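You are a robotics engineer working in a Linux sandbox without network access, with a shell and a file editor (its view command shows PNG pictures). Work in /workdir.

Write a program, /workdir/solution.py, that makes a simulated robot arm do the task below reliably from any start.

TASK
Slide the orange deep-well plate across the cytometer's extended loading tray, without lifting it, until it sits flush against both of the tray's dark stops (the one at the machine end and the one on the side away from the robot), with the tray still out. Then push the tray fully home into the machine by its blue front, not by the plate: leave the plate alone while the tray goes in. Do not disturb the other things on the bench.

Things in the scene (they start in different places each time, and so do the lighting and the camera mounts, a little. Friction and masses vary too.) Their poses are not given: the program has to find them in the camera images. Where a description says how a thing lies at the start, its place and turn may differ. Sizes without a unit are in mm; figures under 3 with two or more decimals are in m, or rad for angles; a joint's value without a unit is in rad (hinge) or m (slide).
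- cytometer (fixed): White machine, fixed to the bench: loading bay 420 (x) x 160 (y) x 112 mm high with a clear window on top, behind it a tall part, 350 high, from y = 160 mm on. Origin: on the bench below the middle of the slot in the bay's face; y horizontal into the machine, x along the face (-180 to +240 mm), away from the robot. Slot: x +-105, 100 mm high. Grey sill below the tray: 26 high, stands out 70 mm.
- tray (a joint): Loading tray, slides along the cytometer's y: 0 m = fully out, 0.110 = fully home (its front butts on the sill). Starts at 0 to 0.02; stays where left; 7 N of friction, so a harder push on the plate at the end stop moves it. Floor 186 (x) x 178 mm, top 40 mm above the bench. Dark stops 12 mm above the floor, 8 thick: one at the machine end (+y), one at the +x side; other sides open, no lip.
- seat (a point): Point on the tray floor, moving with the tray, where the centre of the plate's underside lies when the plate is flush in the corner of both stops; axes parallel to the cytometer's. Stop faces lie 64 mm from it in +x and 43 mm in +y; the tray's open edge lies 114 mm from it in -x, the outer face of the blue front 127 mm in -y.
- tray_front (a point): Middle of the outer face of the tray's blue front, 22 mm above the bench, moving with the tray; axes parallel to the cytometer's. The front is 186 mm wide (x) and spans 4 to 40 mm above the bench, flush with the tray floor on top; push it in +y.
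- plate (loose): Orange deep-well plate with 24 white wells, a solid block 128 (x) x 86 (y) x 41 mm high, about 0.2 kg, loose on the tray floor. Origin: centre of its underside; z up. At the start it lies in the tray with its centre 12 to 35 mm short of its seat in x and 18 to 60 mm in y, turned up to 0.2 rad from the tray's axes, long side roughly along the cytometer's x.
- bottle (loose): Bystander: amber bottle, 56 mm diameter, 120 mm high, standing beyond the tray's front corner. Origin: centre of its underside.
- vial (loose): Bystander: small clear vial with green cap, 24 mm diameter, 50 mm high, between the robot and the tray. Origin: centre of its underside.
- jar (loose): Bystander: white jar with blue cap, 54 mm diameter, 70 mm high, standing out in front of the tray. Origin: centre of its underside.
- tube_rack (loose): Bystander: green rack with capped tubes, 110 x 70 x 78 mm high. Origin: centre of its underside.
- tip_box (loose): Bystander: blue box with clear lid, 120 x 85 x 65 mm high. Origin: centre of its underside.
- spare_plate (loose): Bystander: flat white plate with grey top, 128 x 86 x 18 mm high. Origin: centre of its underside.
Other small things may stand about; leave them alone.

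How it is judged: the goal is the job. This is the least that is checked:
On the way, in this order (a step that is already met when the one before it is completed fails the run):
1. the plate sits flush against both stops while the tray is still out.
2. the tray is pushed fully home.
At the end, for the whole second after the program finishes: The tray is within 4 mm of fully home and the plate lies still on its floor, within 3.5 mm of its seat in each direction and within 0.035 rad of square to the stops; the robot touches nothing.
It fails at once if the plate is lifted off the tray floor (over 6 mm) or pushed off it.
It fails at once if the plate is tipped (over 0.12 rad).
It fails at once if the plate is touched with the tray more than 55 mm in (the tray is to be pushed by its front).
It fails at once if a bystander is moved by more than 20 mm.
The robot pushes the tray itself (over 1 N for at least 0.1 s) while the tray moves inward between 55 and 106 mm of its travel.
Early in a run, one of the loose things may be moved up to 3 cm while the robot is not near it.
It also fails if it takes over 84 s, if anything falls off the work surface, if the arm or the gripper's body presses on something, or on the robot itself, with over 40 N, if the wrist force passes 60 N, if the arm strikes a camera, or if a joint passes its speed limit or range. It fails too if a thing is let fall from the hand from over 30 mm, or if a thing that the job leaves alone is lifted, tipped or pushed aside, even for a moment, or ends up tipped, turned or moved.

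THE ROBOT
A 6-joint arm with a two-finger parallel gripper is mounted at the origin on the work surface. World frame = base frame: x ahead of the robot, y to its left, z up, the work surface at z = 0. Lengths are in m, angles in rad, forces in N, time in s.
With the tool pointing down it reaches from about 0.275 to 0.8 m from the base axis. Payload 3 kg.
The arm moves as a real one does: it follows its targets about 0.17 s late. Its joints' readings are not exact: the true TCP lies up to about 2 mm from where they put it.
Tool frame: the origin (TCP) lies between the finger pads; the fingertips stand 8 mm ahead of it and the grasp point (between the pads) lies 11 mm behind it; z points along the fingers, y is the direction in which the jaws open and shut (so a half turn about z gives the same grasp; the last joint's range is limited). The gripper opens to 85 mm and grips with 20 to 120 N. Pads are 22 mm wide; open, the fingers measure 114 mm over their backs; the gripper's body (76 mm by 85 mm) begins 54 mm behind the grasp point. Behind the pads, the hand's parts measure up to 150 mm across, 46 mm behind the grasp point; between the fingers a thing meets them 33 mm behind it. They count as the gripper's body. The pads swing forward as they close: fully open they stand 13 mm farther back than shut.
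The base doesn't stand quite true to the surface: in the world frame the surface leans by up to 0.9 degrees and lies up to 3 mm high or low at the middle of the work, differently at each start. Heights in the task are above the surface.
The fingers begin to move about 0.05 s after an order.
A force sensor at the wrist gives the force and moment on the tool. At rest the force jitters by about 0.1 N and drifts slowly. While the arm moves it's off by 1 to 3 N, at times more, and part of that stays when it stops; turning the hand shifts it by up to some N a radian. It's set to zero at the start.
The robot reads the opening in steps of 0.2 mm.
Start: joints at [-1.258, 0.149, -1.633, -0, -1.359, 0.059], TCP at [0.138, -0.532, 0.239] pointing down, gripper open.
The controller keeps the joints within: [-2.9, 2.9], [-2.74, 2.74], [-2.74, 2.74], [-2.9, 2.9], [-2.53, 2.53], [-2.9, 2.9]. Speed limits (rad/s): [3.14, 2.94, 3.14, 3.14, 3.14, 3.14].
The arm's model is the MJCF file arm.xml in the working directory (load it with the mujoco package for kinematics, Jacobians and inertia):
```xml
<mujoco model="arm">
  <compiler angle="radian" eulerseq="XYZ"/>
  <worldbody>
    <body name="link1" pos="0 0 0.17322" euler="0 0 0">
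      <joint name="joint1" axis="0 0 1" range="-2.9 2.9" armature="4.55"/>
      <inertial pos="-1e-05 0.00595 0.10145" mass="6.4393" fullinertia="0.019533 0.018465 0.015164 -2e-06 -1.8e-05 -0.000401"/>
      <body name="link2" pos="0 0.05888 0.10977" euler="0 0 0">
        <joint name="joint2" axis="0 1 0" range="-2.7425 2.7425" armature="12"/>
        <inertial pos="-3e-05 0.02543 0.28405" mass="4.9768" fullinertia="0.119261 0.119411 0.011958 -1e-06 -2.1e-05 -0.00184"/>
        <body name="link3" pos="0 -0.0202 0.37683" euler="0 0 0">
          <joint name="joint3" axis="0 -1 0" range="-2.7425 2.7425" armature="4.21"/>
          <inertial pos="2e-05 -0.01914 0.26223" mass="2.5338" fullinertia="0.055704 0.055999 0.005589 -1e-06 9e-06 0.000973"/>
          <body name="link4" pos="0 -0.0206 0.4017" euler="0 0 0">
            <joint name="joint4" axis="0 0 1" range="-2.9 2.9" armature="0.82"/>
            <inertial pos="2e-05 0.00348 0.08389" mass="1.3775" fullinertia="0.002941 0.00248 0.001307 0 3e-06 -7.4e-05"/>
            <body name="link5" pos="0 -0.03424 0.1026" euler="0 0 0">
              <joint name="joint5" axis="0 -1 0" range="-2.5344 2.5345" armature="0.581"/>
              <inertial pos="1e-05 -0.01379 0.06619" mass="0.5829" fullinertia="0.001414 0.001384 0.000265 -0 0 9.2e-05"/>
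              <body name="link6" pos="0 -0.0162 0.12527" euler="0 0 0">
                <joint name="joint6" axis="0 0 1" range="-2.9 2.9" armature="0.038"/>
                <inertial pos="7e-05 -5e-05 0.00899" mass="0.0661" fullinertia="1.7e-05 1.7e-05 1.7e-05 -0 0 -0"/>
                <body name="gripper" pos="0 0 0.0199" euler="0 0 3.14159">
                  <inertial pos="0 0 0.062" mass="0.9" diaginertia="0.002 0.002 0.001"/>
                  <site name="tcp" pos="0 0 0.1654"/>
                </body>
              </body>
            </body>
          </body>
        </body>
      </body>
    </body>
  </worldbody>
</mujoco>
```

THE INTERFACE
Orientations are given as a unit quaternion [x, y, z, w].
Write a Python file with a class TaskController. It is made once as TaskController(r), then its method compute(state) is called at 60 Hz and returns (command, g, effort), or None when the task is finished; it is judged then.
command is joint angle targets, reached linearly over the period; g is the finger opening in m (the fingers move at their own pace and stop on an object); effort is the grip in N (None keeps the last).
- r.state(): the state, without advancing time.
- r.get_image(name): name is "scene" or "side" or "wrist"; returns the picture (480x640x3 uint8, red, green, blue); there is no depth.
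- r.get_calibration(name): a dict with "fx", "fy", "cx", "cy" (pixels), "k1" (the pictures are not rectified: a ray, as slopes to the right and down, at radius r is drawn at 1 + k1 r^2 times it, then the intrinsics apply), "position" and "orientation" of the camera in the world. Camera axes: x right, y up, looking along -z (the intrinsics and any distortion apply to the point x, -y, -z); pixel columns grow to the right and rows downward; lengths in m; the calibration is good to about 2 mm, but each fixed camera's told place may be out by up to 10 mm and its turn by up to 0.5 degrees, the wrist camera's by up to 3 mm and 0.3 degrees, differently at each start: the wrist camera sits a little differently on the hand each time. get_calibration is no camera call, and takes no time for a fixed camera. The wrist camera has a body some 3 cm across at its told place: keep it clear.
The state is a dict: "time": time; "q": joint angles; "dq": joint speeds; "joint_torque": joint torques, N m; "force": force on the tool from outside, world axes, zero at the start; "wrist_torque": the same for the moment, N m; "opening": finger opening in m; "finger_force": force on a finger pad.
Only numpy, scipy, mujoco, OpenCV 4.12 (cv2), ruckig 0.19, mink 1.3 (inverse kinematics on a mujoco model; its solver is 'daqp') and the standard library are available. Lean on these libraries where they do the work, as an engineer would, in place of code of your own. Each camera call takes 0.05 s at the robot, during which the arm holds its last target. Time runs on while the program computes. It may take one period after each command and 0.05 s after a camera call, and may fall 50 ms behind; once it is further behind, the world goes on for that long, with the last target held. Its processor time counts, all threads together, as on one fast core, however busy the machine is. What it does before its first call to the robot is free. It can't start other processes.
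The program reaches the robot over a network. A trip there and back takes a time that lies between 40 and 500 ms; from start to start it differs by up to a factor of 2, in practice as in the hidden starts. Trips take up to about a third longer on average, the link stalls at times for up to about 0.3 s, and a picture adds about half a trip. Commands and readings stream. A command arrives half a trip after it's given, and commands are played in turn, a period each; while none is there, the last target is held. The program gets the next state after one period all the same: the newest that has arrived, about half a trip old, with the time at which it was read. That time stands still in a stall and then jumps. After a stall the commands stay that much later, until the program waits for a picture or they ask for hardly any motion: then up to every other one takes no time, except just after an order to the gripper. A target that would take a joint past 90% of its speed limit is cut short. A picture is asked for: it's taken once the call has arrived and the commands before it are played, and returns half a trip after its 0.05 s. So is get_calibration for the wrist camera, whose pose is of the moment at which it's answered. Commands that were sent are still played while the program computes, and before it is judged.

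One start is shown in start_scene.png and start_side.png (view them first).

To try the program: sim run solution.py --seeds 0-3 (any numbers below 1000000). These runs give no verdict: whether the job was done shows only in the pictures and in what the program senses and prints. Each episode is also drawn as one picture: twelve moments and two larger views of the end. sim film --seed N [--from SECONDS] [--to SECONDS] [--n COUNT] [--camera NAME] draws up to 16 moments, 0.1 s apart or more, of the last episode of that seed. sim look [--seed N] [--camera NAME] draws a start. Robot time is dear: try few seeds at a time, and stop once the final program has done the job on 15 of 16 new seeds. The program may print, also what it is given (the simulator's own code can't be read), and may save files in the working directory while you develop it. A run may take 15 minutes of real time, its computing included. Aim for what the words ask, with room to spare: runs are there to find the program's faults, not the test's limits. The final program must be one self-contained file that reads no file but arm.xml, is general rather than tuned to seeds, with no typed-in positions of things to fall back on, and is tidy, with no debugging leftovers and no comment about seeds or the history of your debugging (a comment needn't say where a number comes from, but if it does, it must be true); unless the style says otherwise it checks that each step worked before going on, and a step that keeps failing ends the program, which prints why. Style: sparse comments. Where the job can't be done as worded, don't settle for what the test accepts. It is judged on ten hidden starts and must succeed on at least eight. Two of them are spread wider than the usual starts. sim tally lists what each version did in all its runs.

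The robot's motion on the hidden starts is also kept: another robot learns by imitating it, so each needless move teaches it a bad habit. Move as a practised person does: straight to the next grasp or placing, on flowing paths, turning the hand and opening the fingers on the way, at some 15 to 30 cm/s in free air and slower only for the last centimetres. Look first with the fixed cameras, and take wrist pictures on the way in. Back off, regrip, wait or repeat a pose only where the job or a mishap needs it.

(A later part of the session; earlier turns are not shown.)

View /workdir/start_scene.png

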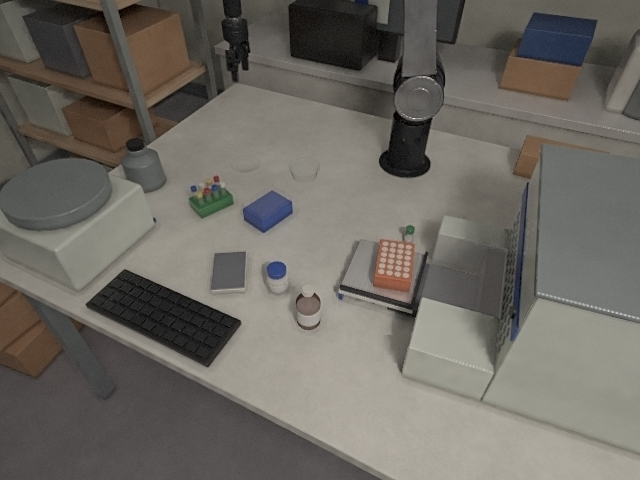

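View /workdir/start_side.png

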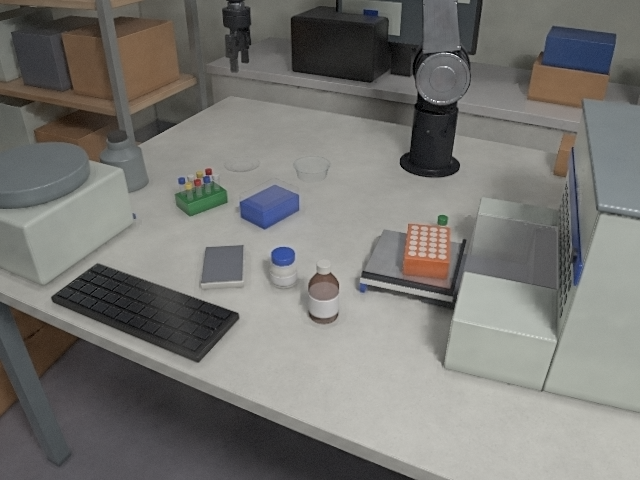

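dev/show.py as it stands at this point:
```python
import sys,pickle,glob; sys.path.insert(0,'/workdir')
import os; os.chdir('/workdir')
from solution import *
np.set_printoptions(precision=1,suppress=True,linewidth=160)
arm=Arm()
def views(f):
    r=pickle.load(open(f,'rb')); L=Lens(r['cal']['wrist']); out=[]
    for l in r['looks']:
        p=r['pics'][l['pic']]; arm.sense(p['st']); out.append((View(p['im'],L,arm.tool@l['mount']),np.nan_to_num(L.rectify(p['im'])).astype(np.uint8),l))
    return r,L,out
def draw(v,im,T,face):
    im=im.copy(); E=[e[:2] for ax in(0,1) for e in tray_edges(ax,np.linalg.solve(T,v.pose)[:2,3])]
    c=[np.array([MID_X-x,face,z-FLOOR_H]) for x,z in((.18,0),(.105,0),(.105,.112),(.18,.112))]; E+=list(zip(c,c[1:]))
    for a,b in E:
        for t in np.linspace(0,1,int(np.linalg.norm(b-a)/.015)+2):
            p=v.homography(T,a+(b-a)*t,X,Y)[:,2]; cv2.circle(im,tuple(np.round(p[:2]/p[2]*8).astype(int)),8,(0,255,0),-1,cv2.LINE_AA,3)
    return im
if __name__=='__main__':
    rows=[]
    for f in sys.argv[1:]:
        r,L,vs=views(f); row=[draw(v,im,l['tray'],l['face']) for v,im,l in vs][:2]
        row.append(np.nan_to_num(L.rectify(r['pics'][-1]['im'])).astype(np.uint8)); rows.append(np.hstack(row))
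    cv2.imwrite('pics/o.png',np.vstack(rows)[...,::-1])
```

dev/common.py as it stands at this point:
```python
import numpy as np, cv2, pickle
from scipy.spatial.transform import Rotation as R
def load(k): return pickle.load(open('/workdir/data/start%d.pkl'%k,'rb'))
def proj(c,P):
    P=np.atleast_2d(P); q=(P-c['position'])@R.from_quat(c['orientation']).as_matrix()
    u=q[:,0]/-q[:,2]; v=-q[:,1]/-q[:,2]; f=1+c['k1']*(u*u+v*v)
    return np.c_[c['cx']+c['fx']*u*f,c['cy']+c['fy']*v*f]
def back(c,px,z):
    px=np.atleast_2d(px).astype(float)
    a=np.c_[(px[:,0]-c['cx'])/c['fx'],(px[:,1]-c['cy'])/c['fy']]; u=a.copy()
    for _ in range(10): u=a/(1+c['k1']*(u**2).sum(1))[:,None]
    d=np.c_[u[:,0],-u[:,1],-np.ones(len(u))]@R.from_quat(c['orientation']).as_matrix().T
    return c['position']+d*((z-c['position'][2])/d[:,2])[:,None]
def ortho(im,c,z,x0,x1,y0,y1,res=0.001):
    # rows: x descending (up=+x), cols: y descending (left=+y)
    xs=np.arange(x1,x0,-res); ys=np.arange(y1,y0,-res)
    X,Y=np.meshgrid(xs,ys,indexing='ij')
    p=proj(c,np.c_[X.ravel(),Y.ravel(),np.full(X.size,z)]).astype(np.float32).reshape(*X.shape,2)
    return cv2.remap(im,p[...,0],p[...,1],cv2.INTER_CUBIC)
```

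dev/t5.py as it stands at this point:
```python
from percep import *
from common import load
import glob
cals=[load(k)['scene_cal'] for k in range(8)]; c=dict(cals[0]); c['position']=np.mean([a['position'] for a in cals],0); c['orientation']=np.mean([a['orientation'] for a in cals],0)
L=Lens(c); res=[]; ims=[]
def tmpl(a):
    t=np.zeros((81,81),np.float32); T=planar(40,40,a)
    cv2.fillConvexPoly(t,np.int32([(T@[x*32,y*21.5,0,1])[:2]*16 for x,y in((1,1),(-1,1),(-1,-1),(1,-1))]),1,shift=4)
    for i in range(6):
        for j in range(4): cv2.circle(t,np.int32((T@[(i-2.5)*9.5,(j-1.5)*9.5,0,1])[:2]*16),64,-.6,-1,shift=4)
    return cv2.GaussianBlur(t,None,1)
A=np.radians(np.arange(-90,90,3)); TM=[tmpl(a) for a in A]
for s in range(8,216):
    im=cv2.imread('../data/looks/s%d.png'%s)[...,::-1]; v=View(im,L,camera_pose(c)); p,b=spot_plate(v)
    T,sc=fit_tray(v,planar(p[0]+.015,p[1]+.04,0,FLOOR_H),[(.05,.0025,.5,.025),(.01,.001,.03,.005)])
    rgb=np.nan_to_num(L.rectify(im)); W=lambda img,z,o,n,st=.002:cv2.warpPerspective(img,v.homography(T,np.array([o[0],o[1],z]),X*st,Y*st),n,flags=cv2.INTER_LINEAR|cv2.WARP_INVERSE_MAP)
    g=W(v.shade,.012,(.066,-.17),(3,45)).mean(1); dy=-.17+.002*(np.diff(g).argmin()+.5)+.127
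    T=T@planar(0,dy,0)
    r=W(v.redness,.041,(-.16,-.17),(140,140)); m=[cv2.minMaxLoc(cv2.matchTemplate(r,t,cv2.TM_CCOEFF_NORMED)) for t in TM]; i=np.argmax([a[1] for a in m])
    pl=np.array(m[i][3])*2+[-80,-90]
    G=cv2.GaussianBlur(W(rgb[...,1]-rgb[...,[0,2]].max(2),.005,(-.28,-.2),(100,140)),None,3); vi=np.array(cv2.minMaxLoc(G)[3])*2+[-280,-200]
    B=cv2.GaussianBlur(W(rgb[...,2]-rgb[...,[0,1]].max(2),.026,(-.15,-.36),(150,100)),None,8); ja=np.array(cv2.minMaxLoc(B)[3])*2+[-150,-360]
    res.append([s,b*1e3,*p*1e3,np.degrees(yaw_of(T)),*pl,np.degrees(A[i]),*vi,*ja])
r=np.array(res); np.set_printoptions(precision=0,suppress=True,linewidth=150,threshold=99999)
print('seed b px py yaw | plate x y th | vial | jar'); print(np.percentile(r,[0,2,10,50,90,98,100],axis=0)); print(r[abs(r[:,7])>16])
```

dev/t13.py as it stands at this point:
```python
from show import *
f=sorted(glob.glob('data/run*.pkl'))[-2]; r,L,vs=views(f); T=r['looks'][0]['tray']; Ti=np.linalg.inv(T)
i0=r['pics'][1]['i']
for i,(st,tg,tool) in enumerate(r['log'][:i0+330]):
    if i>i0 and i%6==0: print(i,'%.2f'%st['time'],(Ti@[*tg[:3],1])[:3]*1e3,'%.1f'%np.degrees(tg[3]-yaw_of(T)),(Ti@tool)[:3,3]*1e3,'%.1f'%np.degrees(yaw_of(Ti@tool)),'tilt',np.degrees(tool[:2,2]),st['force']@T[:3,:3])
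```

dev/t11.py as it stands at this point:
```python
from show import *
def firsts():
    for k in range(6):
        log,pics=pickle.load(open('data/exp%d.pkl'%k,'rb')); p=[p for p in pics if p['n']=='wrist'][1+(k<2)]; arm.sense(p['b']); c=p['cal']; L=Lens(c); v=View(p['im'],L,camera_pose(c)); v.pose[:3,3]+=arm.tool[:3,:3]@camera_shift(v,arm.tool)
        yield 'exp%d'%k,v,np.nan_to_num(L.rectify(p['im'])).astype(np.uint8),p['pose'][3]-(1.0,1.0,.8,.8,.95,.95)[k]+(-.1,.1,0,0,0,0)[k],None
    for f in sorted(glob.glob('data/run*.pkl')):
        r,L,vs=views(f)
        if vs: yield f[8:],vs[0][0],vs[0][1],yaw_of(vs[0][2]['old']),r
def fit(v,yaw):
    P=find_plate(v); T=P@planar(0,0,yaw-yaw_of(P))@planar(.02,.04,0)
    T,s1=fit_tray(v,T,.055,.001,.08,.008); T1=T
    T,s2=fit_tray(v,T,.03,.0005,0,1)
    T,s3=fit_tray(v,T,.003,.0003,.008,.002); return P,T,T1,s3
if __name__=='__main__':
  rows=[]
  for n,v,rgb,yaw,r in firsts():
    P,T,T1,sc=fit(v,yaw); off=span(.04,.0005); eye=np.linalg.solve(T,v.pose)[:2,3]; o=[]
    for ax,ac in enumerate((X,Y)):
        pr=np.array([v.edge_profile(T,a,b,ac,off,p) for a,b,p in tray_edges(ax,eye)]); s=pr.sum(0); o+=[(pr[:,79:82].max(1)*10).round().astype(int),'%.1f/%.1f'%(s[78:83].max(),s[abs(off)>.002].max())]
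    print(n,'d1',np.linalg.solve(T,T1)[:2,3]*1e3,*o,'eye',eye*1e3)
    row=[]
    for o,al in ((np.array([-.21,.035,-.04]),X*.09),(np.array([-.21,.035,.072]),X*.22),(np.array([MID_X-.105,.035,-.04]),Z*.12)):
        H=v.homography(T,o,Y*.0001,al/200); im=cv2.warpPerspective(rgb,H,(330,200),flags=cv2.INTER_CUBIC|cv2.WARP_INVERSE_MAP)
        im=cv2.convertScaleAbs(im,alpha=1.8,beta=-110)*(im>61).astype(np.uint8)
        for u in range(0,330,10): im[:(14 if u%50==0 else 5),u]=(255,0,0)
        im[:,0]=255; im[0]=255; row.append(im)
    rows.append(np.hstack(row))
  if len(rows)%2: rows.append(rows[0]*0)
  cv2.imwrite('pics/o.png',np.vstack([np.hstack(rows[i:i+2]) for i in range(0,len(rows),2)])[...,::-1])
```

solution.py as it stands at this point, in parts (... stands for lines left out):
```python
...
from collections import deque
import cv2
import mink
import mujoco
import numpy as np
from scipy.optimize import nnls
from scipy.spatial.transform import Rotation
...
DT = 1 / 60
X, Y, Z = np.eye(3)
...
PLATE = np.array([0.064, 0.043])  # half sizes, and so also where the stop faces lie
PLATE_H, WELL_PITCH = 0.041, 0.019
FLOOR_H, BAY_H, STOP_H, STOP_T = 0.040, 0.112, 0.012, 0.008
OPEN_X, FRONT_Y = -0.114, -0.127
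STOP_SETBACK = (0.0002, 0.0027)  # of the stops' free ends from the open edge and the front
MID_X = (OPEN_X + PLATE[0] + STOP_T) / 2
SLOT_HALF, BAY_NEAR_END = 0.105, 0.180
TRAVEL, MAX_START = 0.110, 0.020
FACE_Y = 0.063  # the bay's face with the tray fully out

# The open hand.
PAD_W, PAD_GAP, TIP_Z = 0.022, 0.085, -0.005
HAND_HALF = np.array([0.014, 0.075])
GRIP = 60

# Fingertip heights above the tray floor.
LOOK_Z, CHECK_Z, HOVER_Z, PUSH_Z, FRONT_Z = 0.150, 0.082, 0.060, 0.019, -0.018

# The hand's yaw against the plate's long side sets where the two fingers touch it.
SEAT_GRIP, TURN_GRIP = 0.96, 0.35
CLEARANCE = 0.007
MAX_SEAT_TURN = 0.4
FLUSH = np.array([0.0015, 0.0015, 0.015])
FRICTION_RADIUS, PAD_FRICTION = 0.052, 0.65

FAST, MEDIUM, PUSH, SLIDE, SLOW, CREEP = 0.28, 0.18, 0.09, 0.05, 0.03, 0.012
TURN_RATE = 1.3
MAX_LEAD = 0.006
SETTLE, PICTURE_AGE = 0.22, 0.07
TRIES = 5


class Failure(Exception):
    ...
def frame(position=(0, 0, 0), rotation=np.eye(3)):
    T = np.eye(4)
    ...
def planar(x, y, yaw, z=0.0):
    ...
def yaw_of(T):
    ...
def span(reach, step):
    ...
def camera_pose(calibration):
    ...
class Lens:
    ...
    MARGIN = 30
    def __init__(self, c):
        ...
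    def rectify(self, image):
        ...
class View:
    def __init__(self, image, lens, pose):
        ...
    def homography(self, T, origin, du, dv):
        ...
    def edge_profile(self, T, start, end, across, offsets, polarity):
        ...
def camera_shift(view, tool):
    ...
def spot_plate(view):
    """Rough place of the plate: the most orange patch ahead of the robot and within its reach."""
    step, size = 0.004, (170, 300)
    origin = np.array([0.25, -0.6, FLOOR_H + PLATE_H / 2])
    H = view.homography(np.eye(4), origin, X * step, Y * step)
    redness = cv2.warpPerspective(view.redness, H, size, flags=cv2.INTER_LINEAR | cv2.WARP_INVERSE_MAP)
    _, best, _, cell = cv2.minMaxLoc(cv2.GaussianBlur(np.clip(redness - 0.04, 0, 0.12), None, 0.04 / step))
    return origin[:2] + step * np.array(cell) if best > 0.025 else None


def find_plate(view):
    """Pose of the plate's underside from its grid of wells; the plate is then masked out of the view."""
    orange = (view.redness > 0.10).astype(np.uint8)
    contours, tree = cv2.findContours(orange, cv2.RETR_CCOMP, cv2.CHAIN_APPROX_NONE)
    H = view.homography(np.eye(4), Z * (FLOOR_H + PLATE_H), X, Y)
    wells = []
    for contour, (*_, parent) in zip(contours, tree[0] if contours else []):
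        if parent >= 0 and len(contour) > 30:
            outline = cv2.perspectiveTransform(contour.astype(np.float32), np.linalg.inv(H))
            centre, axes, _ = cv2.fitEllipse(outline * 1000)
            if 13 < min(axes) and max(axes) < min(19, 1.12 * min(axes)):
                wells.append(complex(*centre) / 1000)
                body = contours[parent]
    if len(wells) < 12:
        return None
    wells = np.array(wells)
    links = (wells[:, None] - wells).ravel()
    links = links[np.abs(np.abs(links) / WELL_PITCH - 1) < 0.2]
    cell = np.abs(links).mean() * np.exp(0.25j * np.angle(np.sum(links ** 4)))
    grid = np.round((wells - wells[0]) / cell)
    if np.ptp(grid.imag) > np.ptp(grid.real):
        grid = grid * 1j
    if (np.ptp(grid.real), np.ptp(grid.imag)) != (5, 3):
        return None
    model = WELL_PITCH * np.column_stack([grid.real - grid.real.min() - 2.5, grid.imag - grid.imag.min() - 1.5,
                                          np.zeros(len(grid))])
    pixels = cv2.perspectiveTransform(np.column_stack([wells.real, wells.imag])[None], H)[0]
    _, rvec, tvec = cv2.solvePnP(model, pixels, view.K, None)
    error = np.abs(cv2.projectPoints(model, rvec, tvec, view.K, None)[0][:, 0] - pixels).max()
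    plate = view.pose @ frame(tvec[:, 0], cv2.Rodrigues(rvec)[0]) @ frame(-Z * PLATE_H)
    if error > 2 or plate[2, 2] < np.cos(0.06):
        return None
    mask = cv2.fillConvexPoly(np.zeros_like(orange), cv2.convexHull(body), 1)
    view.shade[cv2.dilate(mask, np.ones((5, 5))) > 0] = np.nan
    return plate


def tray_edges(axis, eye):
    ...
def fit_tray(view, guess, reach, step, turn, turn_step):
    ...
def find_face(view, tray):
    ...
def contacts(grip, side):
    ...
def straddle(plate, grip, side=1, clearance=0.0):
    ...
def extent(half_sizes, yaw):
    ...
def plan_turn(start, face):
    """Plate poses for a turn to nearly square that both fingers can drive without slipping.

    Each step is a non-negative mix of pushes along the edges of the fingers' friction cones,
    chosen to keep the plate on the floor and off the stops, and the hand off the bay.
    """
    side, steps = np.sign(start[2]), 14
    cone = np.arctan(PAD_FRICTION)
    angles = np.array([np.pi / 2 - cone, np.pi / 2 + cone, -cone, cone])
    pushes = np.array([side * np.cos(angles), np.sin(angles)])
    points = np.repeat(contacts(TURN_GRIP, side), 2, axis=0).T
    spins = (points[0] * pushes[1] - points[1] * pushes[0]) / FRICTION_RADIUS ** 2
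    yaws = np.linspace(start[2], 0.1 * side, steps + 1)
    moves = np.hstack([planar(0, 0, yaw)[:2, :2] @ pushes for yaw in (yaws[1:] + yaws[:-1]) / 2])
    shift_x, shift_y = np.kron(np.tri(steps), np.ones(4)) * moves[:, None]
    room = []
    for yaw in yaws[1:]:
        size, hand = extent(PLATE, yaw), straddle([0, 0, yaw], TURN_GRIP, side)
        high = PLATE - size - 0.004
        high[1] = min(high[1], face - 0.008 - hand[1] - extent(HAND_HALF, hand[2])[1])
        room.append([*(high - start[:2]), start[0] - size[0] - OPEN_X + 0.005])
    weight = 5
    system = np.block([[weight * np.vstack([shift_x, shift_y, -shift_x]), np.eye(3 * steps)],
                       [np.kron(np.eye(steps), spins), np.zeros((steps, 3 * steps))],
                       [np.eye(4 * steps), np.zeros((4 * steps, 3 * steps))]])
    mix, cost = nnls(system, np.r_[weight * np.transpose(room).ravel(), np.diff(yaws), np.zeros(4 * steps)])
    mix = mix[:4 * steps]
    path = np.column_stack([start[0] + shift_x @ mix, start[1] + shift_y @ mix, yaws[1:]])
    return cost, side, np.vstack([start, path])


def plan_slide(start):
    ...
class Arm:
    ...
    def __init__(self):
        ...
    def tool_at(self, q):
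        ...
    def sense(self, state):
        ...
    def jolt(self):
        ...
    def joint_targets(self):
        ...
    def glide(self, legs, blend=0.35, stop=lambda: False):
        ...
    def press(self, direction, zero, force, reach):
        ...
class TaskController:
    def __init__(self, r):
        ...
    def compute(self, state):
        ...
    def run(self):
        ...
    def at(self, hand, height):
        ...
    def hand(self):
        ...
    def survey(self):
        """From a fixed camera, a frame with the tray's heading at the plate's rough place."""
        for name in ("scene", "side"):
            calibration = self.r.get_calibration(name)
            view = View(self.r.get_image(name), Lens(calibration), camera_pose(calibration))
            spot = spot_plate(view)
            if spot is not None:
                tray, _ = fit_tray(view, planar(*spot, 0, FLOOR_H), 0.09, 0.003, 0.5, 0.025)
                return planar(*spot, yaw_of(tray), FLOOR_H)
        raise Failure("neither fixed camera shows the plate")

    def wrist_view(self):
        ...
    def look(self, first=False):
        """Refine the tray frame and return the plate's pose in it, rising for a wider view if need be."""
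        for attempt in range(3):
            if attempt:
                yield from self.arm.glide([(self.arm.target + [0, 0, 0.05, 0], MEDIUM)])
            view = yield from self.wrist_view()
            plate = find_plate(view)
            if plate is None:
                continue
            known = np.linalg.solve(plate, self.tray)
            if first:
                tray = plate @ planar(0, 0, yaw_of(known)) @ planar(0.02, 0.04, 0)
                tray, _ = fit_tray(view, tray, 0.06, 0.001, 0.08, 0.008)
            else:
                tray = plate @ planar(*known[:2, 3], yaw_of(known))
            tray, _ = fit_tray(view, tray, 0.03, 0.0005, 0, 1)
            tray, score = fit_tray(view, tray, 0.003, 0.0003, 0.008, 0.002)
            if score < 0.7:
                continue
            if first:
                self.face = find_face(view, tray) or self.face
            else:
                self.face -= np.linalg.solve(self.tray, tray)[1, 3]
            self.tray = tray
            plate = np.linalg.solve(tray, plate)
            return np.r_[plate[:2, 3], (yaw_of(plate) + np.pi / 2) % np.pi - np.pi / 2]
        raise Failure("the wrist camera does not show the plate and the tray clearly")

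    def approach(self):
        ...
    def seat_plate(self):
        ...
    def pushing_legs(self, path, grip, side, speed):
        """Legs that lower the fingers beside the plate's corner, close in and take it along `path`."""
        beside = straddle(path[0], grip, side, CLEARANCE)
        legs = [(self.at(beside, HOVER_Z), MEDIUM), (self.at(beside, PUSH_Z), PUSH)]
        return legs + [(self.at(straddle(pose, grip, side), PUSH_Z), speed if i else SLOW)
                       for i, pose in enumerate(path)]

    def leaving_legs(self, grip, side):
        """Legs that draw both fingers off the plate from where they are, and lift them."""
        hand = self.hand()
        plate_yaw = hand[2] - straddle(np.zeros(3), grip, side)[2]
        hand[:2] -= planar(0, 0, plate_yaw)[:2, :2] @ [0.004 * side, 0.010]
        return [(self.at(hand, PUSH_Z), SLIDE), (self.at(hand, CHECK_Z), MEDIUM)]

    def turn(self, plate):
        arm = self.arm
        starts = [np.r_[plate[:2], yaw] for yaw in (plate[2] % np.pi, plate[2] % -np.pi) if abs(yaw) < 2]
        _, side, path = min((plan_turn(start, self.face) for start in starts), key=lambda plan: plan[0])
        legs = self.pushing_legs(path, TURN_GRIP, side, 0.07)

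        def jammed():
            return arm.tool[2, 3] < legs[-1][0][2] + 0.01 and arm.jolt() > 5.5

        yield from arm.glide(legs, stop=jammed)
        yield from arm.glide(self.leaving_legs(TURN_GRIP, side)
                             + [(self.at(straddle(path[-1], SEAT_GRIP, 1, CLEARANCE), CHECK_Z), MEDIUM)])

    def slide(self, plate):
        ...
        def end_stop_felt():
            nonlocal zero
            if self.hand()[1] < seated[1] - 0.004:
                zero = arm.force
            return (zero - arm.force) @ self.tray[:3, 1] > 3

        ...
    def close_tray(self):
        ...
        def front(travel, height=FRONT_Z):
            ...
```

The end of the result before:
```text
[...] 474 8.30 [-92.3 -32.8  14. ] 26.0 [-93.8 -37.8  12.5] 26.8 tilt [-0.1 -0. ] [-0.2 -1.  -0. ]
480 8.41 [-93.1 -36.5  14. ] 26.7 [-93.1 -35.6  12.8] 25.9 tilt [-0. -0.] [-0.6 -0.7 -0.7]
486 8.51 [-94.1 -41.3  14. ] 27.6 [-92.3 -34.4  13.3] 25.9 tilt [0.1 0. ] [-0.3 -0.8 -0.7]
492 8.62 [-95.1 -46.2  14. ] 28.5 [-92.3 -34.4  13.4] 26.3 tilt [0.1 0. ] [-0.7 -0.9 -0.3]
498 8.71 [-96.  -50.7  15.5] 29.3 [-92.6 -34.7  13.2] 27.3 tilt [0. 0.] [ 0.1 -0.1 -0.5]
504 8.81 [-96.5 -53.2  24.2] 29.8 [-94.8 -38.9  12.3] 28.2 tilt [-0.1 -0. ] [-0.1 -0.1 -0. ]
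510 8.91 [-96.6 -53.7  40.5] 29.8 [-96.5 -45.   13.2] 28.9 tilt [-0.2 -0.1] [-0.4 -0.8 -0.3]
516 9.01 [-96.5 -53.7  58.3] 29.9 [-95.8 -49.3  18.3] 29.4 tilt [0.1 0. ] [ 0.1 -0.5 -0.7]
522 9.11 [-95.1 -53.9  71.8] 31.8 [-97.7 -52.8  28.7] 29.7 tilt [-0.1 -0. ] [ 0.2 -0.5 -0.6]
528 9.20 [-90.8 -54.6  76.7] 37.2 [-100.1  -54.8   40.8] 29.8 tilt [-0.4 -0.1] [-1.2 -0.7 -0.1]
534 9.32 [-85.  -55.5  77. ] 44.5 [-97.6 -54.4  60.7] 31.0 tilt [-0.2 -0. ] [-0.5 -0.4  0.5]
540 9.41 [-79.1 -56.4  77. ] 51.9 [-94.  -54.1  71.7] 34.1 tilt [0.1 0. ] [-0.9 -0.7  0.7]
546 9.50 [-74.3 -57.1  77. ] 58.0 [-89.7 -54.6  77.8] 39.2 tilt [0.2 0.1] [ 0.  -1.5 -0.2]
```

```bash
cd /workdir; python - <<'E'
s=open('solution.py').read()
def rep(a,b):
    global s
    assert a in s,a
    s=s.replace(a,b)
rep("LOOK_Z, CHECK_Z, HOVER_Z, PUSH_Z, FRONT_Z = 0.150, 0.082, 0.060, 0.019, -0.018","LOOK_Z, CHECK_Z, HOVER_Z, PUSH_Z, FRONT_Z = 0.150, 0.082, 0.065, 0.022, -0.018")
rep("CLEARANCE = 0.007","CLEARANCE = 0.011")
rep("OPEN_X + 0.005])","OPEN_X + 0.010])")
rep("(self.at(beside, HOVER_Z), MEDIUM)","(self.at(beside, CHECK_Z - 0.005), MEDIUM)")
rep("(self.at(beside, PUSH_Z), PUSH)]","(self.at(beside, PUSH_Z), 0.12)]")
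rep("speed if i else SLOW)","speed if i else SLIDE)")
rep("""            tray, _ = fit_tray(view, tray, 0.03, 0.0005, 0, 1)""","""            tray, _ = fit_tray(view, tray, 0.02, 0.0005, 0, 1)""")
open('solution.py','w').write(s)
E
cat > dev/moved.py <<'E'
from show import *
src=open('dev/t5.py').read(); exec(src[src.index('def tmpl'):src.index('for s in range(8,216)')])
for f in sorted(glob.glob('data/run*.pkl')+glob.glob('data/old/run*.pkl'))[-int(sys.argv[1]):]:
    r=pickle.load(open(f,'rb'))
    if not r['looks']: continue
    c=r['cal']['scene']; v=View(r['pics'][0]['im'],Lens(c),camera_pose(c)); l=r['looks'][0]
    T,_=fit_tray(v,l['tray'],.025,.001,.02,.005); d=np.linalg.solve(l['tray'],T)[:2,3]; T=l['tray']@planar(d[0],0,0)
    W=lambda img,z,o,n,st=.002:cv2.warpPerspective(img,v.homography(T,np.array([o[0],o[1],z]),X*st,Y*st),n,flags=cv2.INTER_LINEAR|cv2.WARP_INVERSE_MAP)
    g=W(v.shade,.012,(.066,-.16),(3,35)).mean(1); T=T@planar(0,-.16+.002*(np.diff(g).argmin()+.5)+.1245,0)
    im=W(v.redness,.041,(-.16,-.17),(140,140)); m=[cv2.minMaxLoc(cv2.matchTemplate(im,t,cv2.TM_CCOEFF_NORMED)) for t in TM]; i=np.argmax([a[1] for a in m])
    print(f[-16:],np.r_[np.array(m[i][3])*2+[-80,-90],np.degrees(A[i])]-l['plate']*[1e3,1e3,57.3])
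E
python dev/moved.py 20
cat > dev/watch.py <<'E'
import numpy as np, cv2
class TaskController:
    def __init__(s,r):
        g=lambda:cv2.GaussianBlur(r.get_image('side').astype(np.float32),None,2)
        a=g(); a/=a.mean(); t0=r.state()['time']
        while r.state()['time']<9:
            b=g(); b/=b.mean(); d=np.abs(a-b).max(2)>.15; t=r.state()['time']
            if d.sum()>30: print('%.2f-%.2f'%(t0,t),d.sum(),np.argwhere(d).mean(0)[::-1].round())
            a,t0=b,t
    def compute(s,st): return None
E
sim run dev/watch.py --seeds 8-13 | grep -v -e peaks -e drawn
```

```text
220895_32757.pkl [0.1 7.4 1.3]
n220913_2269.pkl [0.  1.6 0.9]
220913_61229.pkl [ 0.7 -1.2 -1.1]
221144_12945.pkl [ 1.2 -1.   0.6]
221144_23301.pkl [ 2.1  1.5 -0. ]
221144_28192.pkl [ 1.8 -1.   1.7]
n221144_4190.pkl [ 1.8 -1.2  1.6]
221207_24785.pkl [ 2.9 -1.8 -0.7]
221231_50111.pkl [ 2.4 -2.  -0.5]
221255_42326.pkl [ 1.5 -0.3 -0. ]
221278_54325.pkl [ 2.5 -0.5  1.7]
seed 8: ran (10.51 s)
seed 9: ran (10.44 s)
seed 10: ran (10.39 s)
seed 11: ran (10.38 s)
seed 12: ran (10.55 s)
seed 13: ran (10.37 s)
6 run
```

```bash
cd /workdir; python - <<'E'
s=open('solution.py').read()
def rep(a,b):
    global s
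    assert a in s,a
    s=s.replace(a,b)
rep('''def find_plate(view):
    """Pose of the plate's underside from its grid of wells; the plate is then masked out of the view."""
    orange = (view.redness > 0.10).astype(np.uint8)
''','''def find_plate(view, redness):
    """Pose of the plate's underside from its grid of wells; the plate is then masked out of the view."""
    orange = (view.redness > redness).astype(np.uint8)
''')
rep('''            plate = find_plate(view)
            if plate is None:
''','''            found = (find_plate(view, redness) for redness in (0.10, 0.06, 0.15))
            plate = next((pose for pose in found if pose is not None), None)
            if plate is None:
''')
rep("origin = np.array([0.25, -0.6, FLOOR_H + PLATE_H / 2])","origin = np.array([0.25, -0.6, FLOOR_H])")
rep("TURN_RATE = 1.3","TURN_RATE = 1.7")
rep('''    def turn(self, plate):
        arm = self.arm
''','''    def jammed(self):
        """Whether the fingers, down beside the plate, have just met more than its sliding friction."""
        height = np.linalg.solve(self.tray, self.arm.tool)[2, 3] - TIP_Z
        return height < PUSH_Z + 0.01 and self.arm.jolt() > 5.5

    def turn(self, plate):
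        """Swing the plate to nearly square, whichever way has more room."""
        arm = self.arm
''')
rep('''        legs = self.pushing_legs(path, TURN_GRIP, side, 0.07)

        def jammed():
            return arm.tool[2, 3] < legs[-1][0][2] + 0.01 and arm.jolt() > 5.5

        yield from arm.glide(legs, stop=jammed)
''','''        yield from arm.glide(self.pushing_legs(path, TURN_GRIP, side, PUSH), stop=self.jammed)
''')
rep("            return (zero - arm.force) @ self.tray[:3, 1] > 3\n","            return (zero - arm.force) @ self.tray[:3, 1] > 3 or self.jammed()\n")
rep("FAST, MEDIUM, PUSH, SLIDE, SLOW, CREEP = 0.28, 0.18, 0.09, 0.05, 0.03, 0.012","FAST, MEDIUM, LOWER, PUSH, SLIDE, SLOW, CREEP = 0.28, 0.18, 0.12, 0.08, 0.05, 0.03, 0.012")
rep("(self.at(beside, PUSH_Z), 0.12)]","(self.at(beside, PUSH_Z), LOWER)]")
open('solution.py','w').write(s)
E
sed -i 's/find_plate(v)/find_plate(v,.1)/' dev/audit.py dev/t11.py
cat > dev/t14.py <<'E'
from show import *
import time
lv=np.arange(.02,.26,.02)
for f in sorted(glob.glob('data/run*.pkl')+glob.glob('data/old/run*.pkl')):
    r,L,vs=views(f); print(f[-16:],[''.join('#' if find_plate(v,t) is not None else '.' for t in lv) for v,_,_ in vs])
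g=np.random.default_rng(0); t=time.time(); w=0
for i in range(2000):
    s=np.array([g.uniform(-.08,.02),g.uniform(-.09,-.01),g.choice([-1,1])*g.uniform(.4,2)]); c,side,P=plan_turn(s,g.uniform(.025,.063)); w=max(w,abs(np.diff(P[:,:2],axis=0)).max())
print('plan ms',(time.time()-t)/2,'max step',w)
from common import load
cals=[load(k)['scene_cal'] for k in range(8)]; c=dict(cals[0]); c['position']=np.mean([a['position'] for a in cals],0); c['orientation']=np.mean([a['orientation'] for a in cals],0); L=Lens(c); res=[]
for s in range(8,216):
    v=View(cv2.imread('data/looks/s%d.png'%s)[...,::-1],L,camera_pose(c)); p=spot_plate(v); T,sc=fit_tray(v,planar(*p,0,FLOOR_H),.09,.003,.5,.025)
    T2,_=fit_tray(v,T,.01,.001,.04,.005)
    q=v.homography(np.eye(4),np.r_[p,.04],X,Y)[:,2]; q=(q[:2]/q[2]).astype(int)
    res.append([s,*p*1e3,np.degrees(yaw_of(T)),np.degrees(yaw_of(T2)-yaw_of(T)),np.percentile(v.redness[q[1]-20:q[1]+5,q[0]-10:q[0]+10],80)*100,np.nanmedian(np.exp(v.shade)-20)])
res=np.array(res); print(np.percentile(res,[0,2,50,98,100],axis=0)); print('least red',res[res[:,5].argsort()[:5]]); print('far',res[np.hypot(res[:,1],res[:,2]).argsort()[[0,1,-2,-1]]])
E
python dev/t14.py
```

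```text
220895_32757.pkl ['.#######....', '#########...', '#######.....']
n220913_2269.pkl ['########....', '########....', '########....', '########....']
220913_61229.pkl ['.#######....', '.########...']
221144_12945.pkl ['.########...', '#########...']
221144_23301.pkl ['########....', '########....']
221144_28192.pkl ['.#######....', '.#######....']
n221144_4190.pkl ['.########...', '#########...']
221207_24785.pkl ['.########...', '#########...', '#########...']
221231_50111.pkl ['########....', '#########...', '#########...']
221255_42326.pkl ['#########...', '#########...', '#########...']
221278_54325.pkl ['.########...', '.########...', '.########...']
plan ms 1.732613444328308 max step 0.050669146489623645
[[  8.  430.   60.  -12.9  -2.3  10.2  85.7]
 [ 12.1 446.   80.6  -8.6  -2.3  11.6  86.6]
 [111.5 562.  180.    0.    0.3  14.2  96.8]
 [210.9 682.  276.    9.8   2.3  18.9 105.6]
 [215.  690.  300.   20.1   2.3  20.3 107.6]]
least red [[ 22.  594.  248.    2.9  -0.3  10.2  86.9]
 [  8.  690.  176.    5.7  -0.3  11.2  97.3]
 [127.  678.  180.    7.2   0.3  11.5 104.6]
 [125.  550.  116.   -4.3   0.6  11.5  99.8]
 [ 55.  682.  192.   -5.7   0.3  11.6 106.4]]
far [[164.  446.  104.   -1.4  -0.   12.  105.1]
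 [157.  430.  180.   -4.3  -0.3  13.2  86.3]
 [ 23.  674.  220.   -8.6   1.7  13.9  94.8]
 [  8.  690.  176.    5.7  -0.3  11.2  97.3]]
```

```bash
cd /workdir; cat > dev/t15.py <<'E'
from show import *
from common import load
import solution,percep
cals=[load(k)['scene_cal'] for k in range(8)]; c=dict(cals[0]); c['position']=np.mean([a['position'] for a in cals],0); c['orientation']=np.mean([a['orientation'] for a in cals],0); L=Lens(c); res=[]
for s in range(8,216):
    im=cv2.imread('data/looks/s%d.png'%s)[...,::-1]; v=View(im,L,camera_pose(c)); p=spot_plate(v); v2=percep.View(im,L,camera_pose(c))
    ref,_=percep.fit_tray(v2,planar(p[0]+.03,p[1]+.04,0,FLOOR_H),[(.05,.0025,.5,.025),(.01,.001,.03,.005)])
    o=[s,yaw_of(ref)]
    for g,a in ((planar(*p,0,FLOOR_H),(.09,.003,.5,.025)),(planar(p[0]+.01,p[1]+.04,0,FLOOR_H),(.06,.003,.5,.025)),(planar(p[0]+.01,p[1]+.04,0,FLOOR_H),(.06,.002,.4,.02))):
        o.append(yaw_of(fit_tray(v,g,*a)[0])-yaw_of(ref))
    res.append(o)
res=np.array(res); res[:,1:]*=57.3; print(np.percentile(abs(res),[50,90,98,100],axis=0)); print(res[abs(res[:,2:]).max(1)>3.5])
E
python dev/t15.py
```

```text
[[111.5   3.4   0.9   0.6   0.6]
 [194.3   7.2   2.6   2.    1.4]
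 [210.9   8.9   5.7   3.7   2.3]
 [215.   10.   15.8   5.2   4. ]]
[[ 65.   -6.   -6.9   1.7   0.3]
 [ 69.    4.6  -6.   -4.6  -3.4]
 [ 72.   -7.2   0.   -4.3  -2. ]
 [ 91.   -2.9   1.4   4.3   0.6]
 [ 94.   -7.4   1.7   3.2   4. ]
 [129.    5.2  14.9  -0.9  -0.6]
 [146.   -0.9  13.8  -0.6  -1.4]
 [152.    1.4  15.8  -0.   -0.3]
 [153.    5.2  -3.7  -0.9   0.6]
 [158.    0.9  -2.3  -3.7   1.4]
 [160.    2.    2.3   5.2  -0.9]
 [187.   -0.9   3.7   0.9   0.9]]
```

```bash
cd /workdir; python - <<'E'
s=open('solution.py').read()
def rep(a,b):
    global s
    assert a in s,a
    s=s.replace(a,b)
rep("tray, _ = fit_tray(view, planar(*spot, 0, FLOOR_H), 0.09, 0.003, 0.5, 0.025)","tray, _ = fit_tray(view, planar(*spot, 0, FLOOR_H) @ PLATE_TO_SEAT, 0.06, 0.002, 0.4, 0.02)")
rep("plate @ planar(0, 0, yaw_of(known)) @ planar(0.02, 0.04, 0)","plate @ planar(0, 0, yaw_of(known)) @ PLATE_TO_SEAT")
rep("fit_tray(view, tray, 0.06, 0.001, 0.08, 0.008)","fit_tray(view, tray, 0.06, 0.001, 0.2, 0.01)")
rep("fit_tray(view, tray, 0.003, 0.0003, 0.008, 0.002)","fit_tray(view, tray, 0.003, 0.0003, 0.012, 0.002)")
rep("FACE_Y = 0.063  # the bay's face with the tray fully out\n","FACE_Y = 0.063  # the bay's face with the tray fully out\nSEAT_FROM_PLATE = (0.02, 0.04, 0)  # middle of the range in which the seat is sought\n")
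s=s.replace("PLATE_TO_SEAT","frame(SEAT_FROM_PLATE)")
open('solution.py','w').write(s)
E
cat > dev/t16.py <<'E'
from t11 import *
import time
g=np.random.default_rng(0)
for n,v,rgb,yaw,r in firsts():
    P=find_plate(v,.1); out=[]
    for k in range(8):
        t=time.time(); T=P@planar(0,0,yaw-yaw_of(P)+g.uniform(-.15,.15))@frame(SEAT_FROM_PLATE)@planar(*g.uniform(-.025,.025,2),0)
        T,_=fit_tray(v,T,.06,.001,.2,.01); T,_=fit_tray(v,T,.02,.0005,0,1); T,sc=fit_tray(v,T,.003,.0003,.012,.002); dt=time.time()-t
        out.append([*T[:2,3]*1e3,np.degrees(yaw_of(T)),sc,(find_face(v,T) or 0)*1e3])
    out=np.array(out); print(n,'spread',np.ptp(out,axis=0),'score',out[:,3].min().round(1),'face',out[0,4].round(1),'%.3f'%dt)
E
python dev/t16.py
```

```text
exp0 spread [0.2 0.3 0.1 0.1 0.5] score 2.1 face 47.5 0.057
exp1 spread [ 0.3  0.3  0.1  0.1 57.5] score 2.7 face 57.5 0.059
exp2 spread [0.5 0.2 0.4 0.6 1. ] score 2.0 face 62.5 0.059
exp3 spread [0.2 0.3 0.1 0.1 0.5] score 2.3 face 52.5 0.059
exp4 spread [0.3 0.2 0.1 0.1 0. ] score 2.2 face 61.5 0.057
exp5 spread [ 2.9  5.7  3.4  1.6 58.5] score 0.4 face 58.5 0.060
221144_12945.pkl spread [ 6.6  3.3  3.2  1.8 61. ] score 0.6 face 61.0 0.058
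221144_23301.pkl spread [0.2 0.3 0.1 0.1 0. ] score 2.5 face 46.5 0.059
221144_28192.pkl spread [0.3 0.3 0.2 0.1 0.5] score 2.2 face 49.5 0.060
221144_4190.pkl spread [0.3 1.  0.4 1.2 1.5] score 1.3 face 53.5 0.054
221207_24785.pkl spread [ 9.4  6.3  4.8  1.1 46.5] score 0.5 face 46.0 0.055
221231_50111.pkl spread [0.2 0.3 0.1 0.1 0. ] score 2.2 face 55.5 0.060
221255_42326.pkl spread [0.2 0.2 0.1 0.1 0.5] score 2.7 face 49.5 0.054
221278_54325.pkl spread [0.3 0.2 0.1 0.1 0. ] score 2.1 face 50.0 0.055
```

```bash
cd /workdir; cat > dev/t17.py <<'E'
from t11 import *
import time
V=[]
for n,v,rgb,yaw,r in firsts():
    P,T,_,_=fit(v,yaw); V.append((n,v,P,T))
for name,stages in (('now',[(.06,.001,.2,.01),(.02,.0005,0,1),(.003,.0003,.012,.002)]),
   ('2mm',[(.06,.002,.2,.015),(.03,.0005,.03,.006),(.003,.0003,.008,.002)]),
   ('2mm70',[(.07,.002,.2,.015),(.04,.0007,.06,.006),(.003,.0003,.008,.002)]),
   ('1.5mm',[(.07,.0015,.2,.0125),(.04,.0007,.03,.006),(.003,.0003,.008,.002)])):
  g=np.random.default_rng(0); bad=0; t=time.time()
  for n,v,P,T0 in V:
    for k in range(14):
        dy=g.uniform(-.15,.15); o=g.uniform(-.02,.02,2); T=P@planar(0,0,yaw_of(T0)-yaw_of(P)+dy)@frame(SEAT_FROM_PLATE)@planar(*o,0); h=[]
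        for st in [None]+stages:
            if st: T,sc=fit_tray(v,T,*st)
            d=np.linalg.solve(T0,T); h.append(np.r_[d[:2,3]*1e3,yaw_of(d)*57.3])
        if np.abs(h[-1]*[1,1,2]).max()>.9: bad+=1; print('  ',n,*h,round(sc,1))
  print(name,bad,(time.time()-t)/14/len(V))
E
python dev/t17.py
```

```text
   exp2 [-8.8 26.   0.7] [-10.   -4.1   3.5] [ 7.5 -3.   3.5] [ 7.3 -1.7  2.8] 0.4
   exp2 [-5.9 26.3 -2.7] [-10.4  -4.5   3.6] [ 8.  -3.3  3.6] [ 7.2 -1.8  2.9] 0.4
   exp5 [16.4 -3.6  3. ] [-2.8 -6.6 -2.2] [-1.4  4.3 -2.2] [-1.7  5.1 -2.5] 0.5
   exp5 [39.  -8.7 -0.3] [-3.5 -9.1 -3.8] [-2.   6.3 -3.8] [-2.6  5.4 -3.1] 0.5
   221207_24785.pkl [-46.3   4.9   0.5] [ 0.1 -4.3 -0.1] [-0.4  0.2 -0.1] [ 0.2  0.9 -0.4] 1.6
   221207_24785.pkl [-27.8  -7.3  -5.7] [ 0.5 -6.5 -0.5] [ 0.5  1.  -0.5] [ 0.   1.1 -0.3] 1.6
   221207_24785.pkl [-40.   -1.1   2.1] [ 0.  -6.6 -0.7] [ 0.6  0.9 -0.7] [ 0.1  1.  -0.4] 1.6
   221207_24785.pkl [-36.6 -14.7   0.3] [-0.1 -6.  -0.2] [-0.1  1.  -0.2] [-0.   0.9 -0.3] 1.6
   221207_24785.pkl [-21.6  -6.5   0.5] [-5.2 -2.7 -0. ] [-0.2  3.3 -0. ] [ 0.   1.1 -0.4] 1.6
   221207_24785.pkl [-44.4 -20.1  -0.4] [-5.4 -4.1  0.7] [-5.  -1.1  0.7] [-5.2  0.5  0.3] 0.8
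   221207_24785.pkl [-30.2  -4.7  -2.3] [ 0.5 -6.3 -0.5] [ 0.1  0.7 -0.5] [-0.1  1.1 -0.3] 1.6
   221207_24785.pkl [-43.  -17.9   7.5] [-0.4 -4.2  0.1] [-0.4  0.3  0.1] [-0.   1.  -0.4] 1.6
   221207_24785.pkl [-21.8 -20.4   6.5] [-7.9 -0.5  3.6] [-7.7 -4.   3.6] [-8.  -4.   3.6] 0.5
now 13 0.05818955873956486
   exp2 [10.  -6.1  7.3] [-3.4 -8.5 -4.1] [-1.6  7.1 -3.8] [-2.6  7.  -3.3] 0.6
   exp5 [16.4 -3.6  3. ] [-1.6 -6.7 -2.5] [-2.1  6.  -3.5] [-2.5  5.3 -3. ] 0.5
   221144_12945.pkl [ -8.8 -10.1  -2.4] [-6.6 -2.1  2.5] [-6.  -3.8  3.2] [-6.2 -3.8  3.1] 0.6
   221207_24785.pkl [-46.3   4.9   0.5] [-1.6 -8.  -0.7] [ 0.2  1.1 -0.3] [-0.1  1.1 -0.3] 1.6
   221207_24785.pkl [-27.8  -7.3  -5.7] [-9.3 -1.6  4.4] [-8.3 -4.6  4. ] [-7.8 -4.1  3.7] 0.5
   221207_24785.pkl [-25.8 -20.3   3. ] [-7.4 -0.9  3.5] [-4.1 -1.4  1.8] [-3.6 -1.5  1.6] 0.6
   221207_24785.pkl [-40.   -1.1   2.1] [ 0.5 -9.5 -1.6] [ 0.4  0.9 -0.5] [-0.1  1.  -0.3] 1.6
   221207_24785.pkl [-36.6 -14.7   0.3] [-6.  -3.2  1.8] [-0.2  0.2  0.1] [ 0.1  1.  -0.4] 1.6
   221207_24785.pkl [-23.3  -0.8  -4.7] [-0.3 -7.5 -0.6] [ 0.   1.1 -0.3] [ 0.   1.1 -0.3] 1.6
   221207_24785.pkl [-11.9  -3.1  -5.2] [-9.2 -0.6  4.8] [-8.9 -4.8  4.1] [-8.1 -4.3  3.9] 0.5
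   221207_24785.pkl [-21.6  -6.5   0.5] [-8.9 -1.9  4.5] [-8.2 -4.1  3.9] [-8.1 -4.1  3.7] 0.5
   221207_24785.pkl [-44.4 -20.1  -0.4] [-6.6 -2.   1.9] [-4.2 -1.4  1.9] [-3.8 -1.7  1.8] 0.6
   221207_24785.pkl [-24.2   2.9   3.6] [-1.4 -0.4 -0.1] [ 0.4  1.  -0.4] [-0.   1.  -0.3] 1.6
   221207_24785.pkl [-30.2  -4.7  -2.3] [-4.7 -5.3 -4.3] [-1.5  6.3 -2.5] [-3.8  7.1 -3. ] 0.4
   221207_24785.pkl [-21.8 -20.4   6.5] [-7.9 -1.   2.8] [-8.7 -4.6  4.1] [-7.8 -4.1  3.7] 0.5
2mm 15 0.04276429633704983
   exp2 [10.  -6.1  7.3] [-3.4 -8.5 -4.1] [-2.   6.9 -3.8] [-1.8  6.7 -3.3] 0.6
   221207_24785.pkl [-46.3   4.9   0.5] [-1.6 -8.  -0.7] [ 0.2  1.1 -0.3] [-0.1  1.1 -0.3] 1.6
   221207_24785.pkl [-27.8  -7.3  -5.7] [-9.3 -1.6  4.4] [-4.1 -1.6  2. ] [-3.9 -1.7  1.7] 0.6
   221207_24785.pkl [-25.8 -20.3   3. ] [-7.4 -0.9  3.5] [-4.1 -1.5  1.8] [-3.7 -1.6  1.7] 0.6
   221207_24785.pkl [-40.   -1.1   2.1] [ 0.5 -9.5 -1.6] [ 0.5  0.6 -0.5] [ 0.   1.  -0.3] 1.6
   221207_24785.pkl [-23.3  -0.8  -4.7] [-0.3 -7.5 -0.6] [ 0.1  0.9 -0.3] [ 0.1  0.9 -0.3] 1.6
   221207_24785.pkl [-11.9  -3.1  -5.2] [-9.2 -0.6  4.8] [-4.4 -1.5  2. ] [-3.8 -1.6  1.7] 0.6
   221207_24785.pkl [-21.6  -6.5   0.5] [-8.9 -1.9  4.5] [-3.4 -1.4  1.8] [-4.  -1.7  1.8] 0.6
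   221207_24785.pkl [-24.2   2.9   3.6] [-1.4 -0.4 -0.1] [ 0.2  0.8 -0.4] [ 0.1  1.1 -0.3] 1.6
   221207_24785.pkl [-30.2  -4.7  -2.3] [-4.7 -5.3 -4.3] [ 0.5  4.3 -0.8] [ 0.3  1.4 -0.6] 1.1
2mm70 10 0.05558735740428068
   exp2 [10.  -6.1  7.3] [-3.5 -9.5 -4.1] [-1.7  7.1 -4.1] [-3.2  7.1 -3.7] 0.6
   221144_12945.pkl [ -8.8 -10.1  -2.4] [-6.3 -1.5  2.6] [-4.  -3.   2.3] [-3.9 -3.1  2.2] 0.5
   221144_28192.pkl [-7.6 24.2  1.4] [-0.7 -4.5  2.8] [ 6.5 -2.1  1.4] [ 6.7 -2.   1.5] 0.4
   221207_24785.pkl [-46.3   4.9   0.5] [-0.7 -4.7  0.5] [-0.3  1.3 -0.2] [ 0.1  0.9 -0.3] 1.6
   221207_24785.pkl [-25.8 -20.3   3. ] [-7.6 -0.3  3.7] [-3.5 -1.6  2. ] [-4.  -1.7  1.7] 0.6
   221207_24785.pkl [-40.   -1.1   2.1] [-5.4 -3.7  0.7] [ 0.1 -2.1 -0.3] [-0.1  0.9 -0.3] 1.6
   221207_24785.pkl [-34.4   4.3   3.3] [-1.3 -5.5 -0.2] [ 0.4  0.5 -0.6] [-0.1  0.9 -0.4] 1.6
   221207_24785.pkl [-36.6 -14.7   0.3] [-7.5 -2.2  1.8] [-0.   3.4  0.1] [-0.   1.1 -0.4] 1.6
   221207_24785.pkl [-23.3  -0.8  -4.7] [-0.  -6.9 -1.1] [ 0.1  1.  -0.4] [ 0.1  1.  -0.4] 1.6
   221207_24785.pkl [-11.9  -3.1  -5.2] [-9.1 -1.5  4.1] [-8.3 -4.3  4.1] [-7.7 -3.9  3.6] 0.5
   221207_24785.pkl [-21.6  -6.5   0.5] [-4.7 -2.8  0.5] [-0.   1.  -0.2] [ 0.1  0.9 -0.4] 1.6
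   221207_24785.pkl [-44.4 -20.1  -0.4] [-6.2 -3.4  1. ] [ 0.4  9.3 -0.4] [-0.4 11.8 -0.1] 0.6
   221207_24785.pkl [-24.2   2.9   3.6] [-1.1 -7.3 -0.7] [ 0.   1.1 -0.3] [ 0.   1.1 -0.3] 1.6
   221207_24785.pkl [-30.2  -4.7  -2.3] [-1.3 -4.9 -0.1] [ 0.3  1.2 -0.4] [-0.1  0.9 -0.3] 1.6
   221207_24785.pkl [-43.  -17.9   7.5] [-7.2 -1.6  1.8] [-0.4  3.3  0.1] [ 0.2  1.  -0.4] 1.6
   221207_24785.pkl [-21.8 -20.4   6.5] [-8.4 -0.5  3.6] [-3.7 -1.8  1.9] [-3.8 -1.6  1.7] 0.6
1.5mm 16 0.050066188890106826
```

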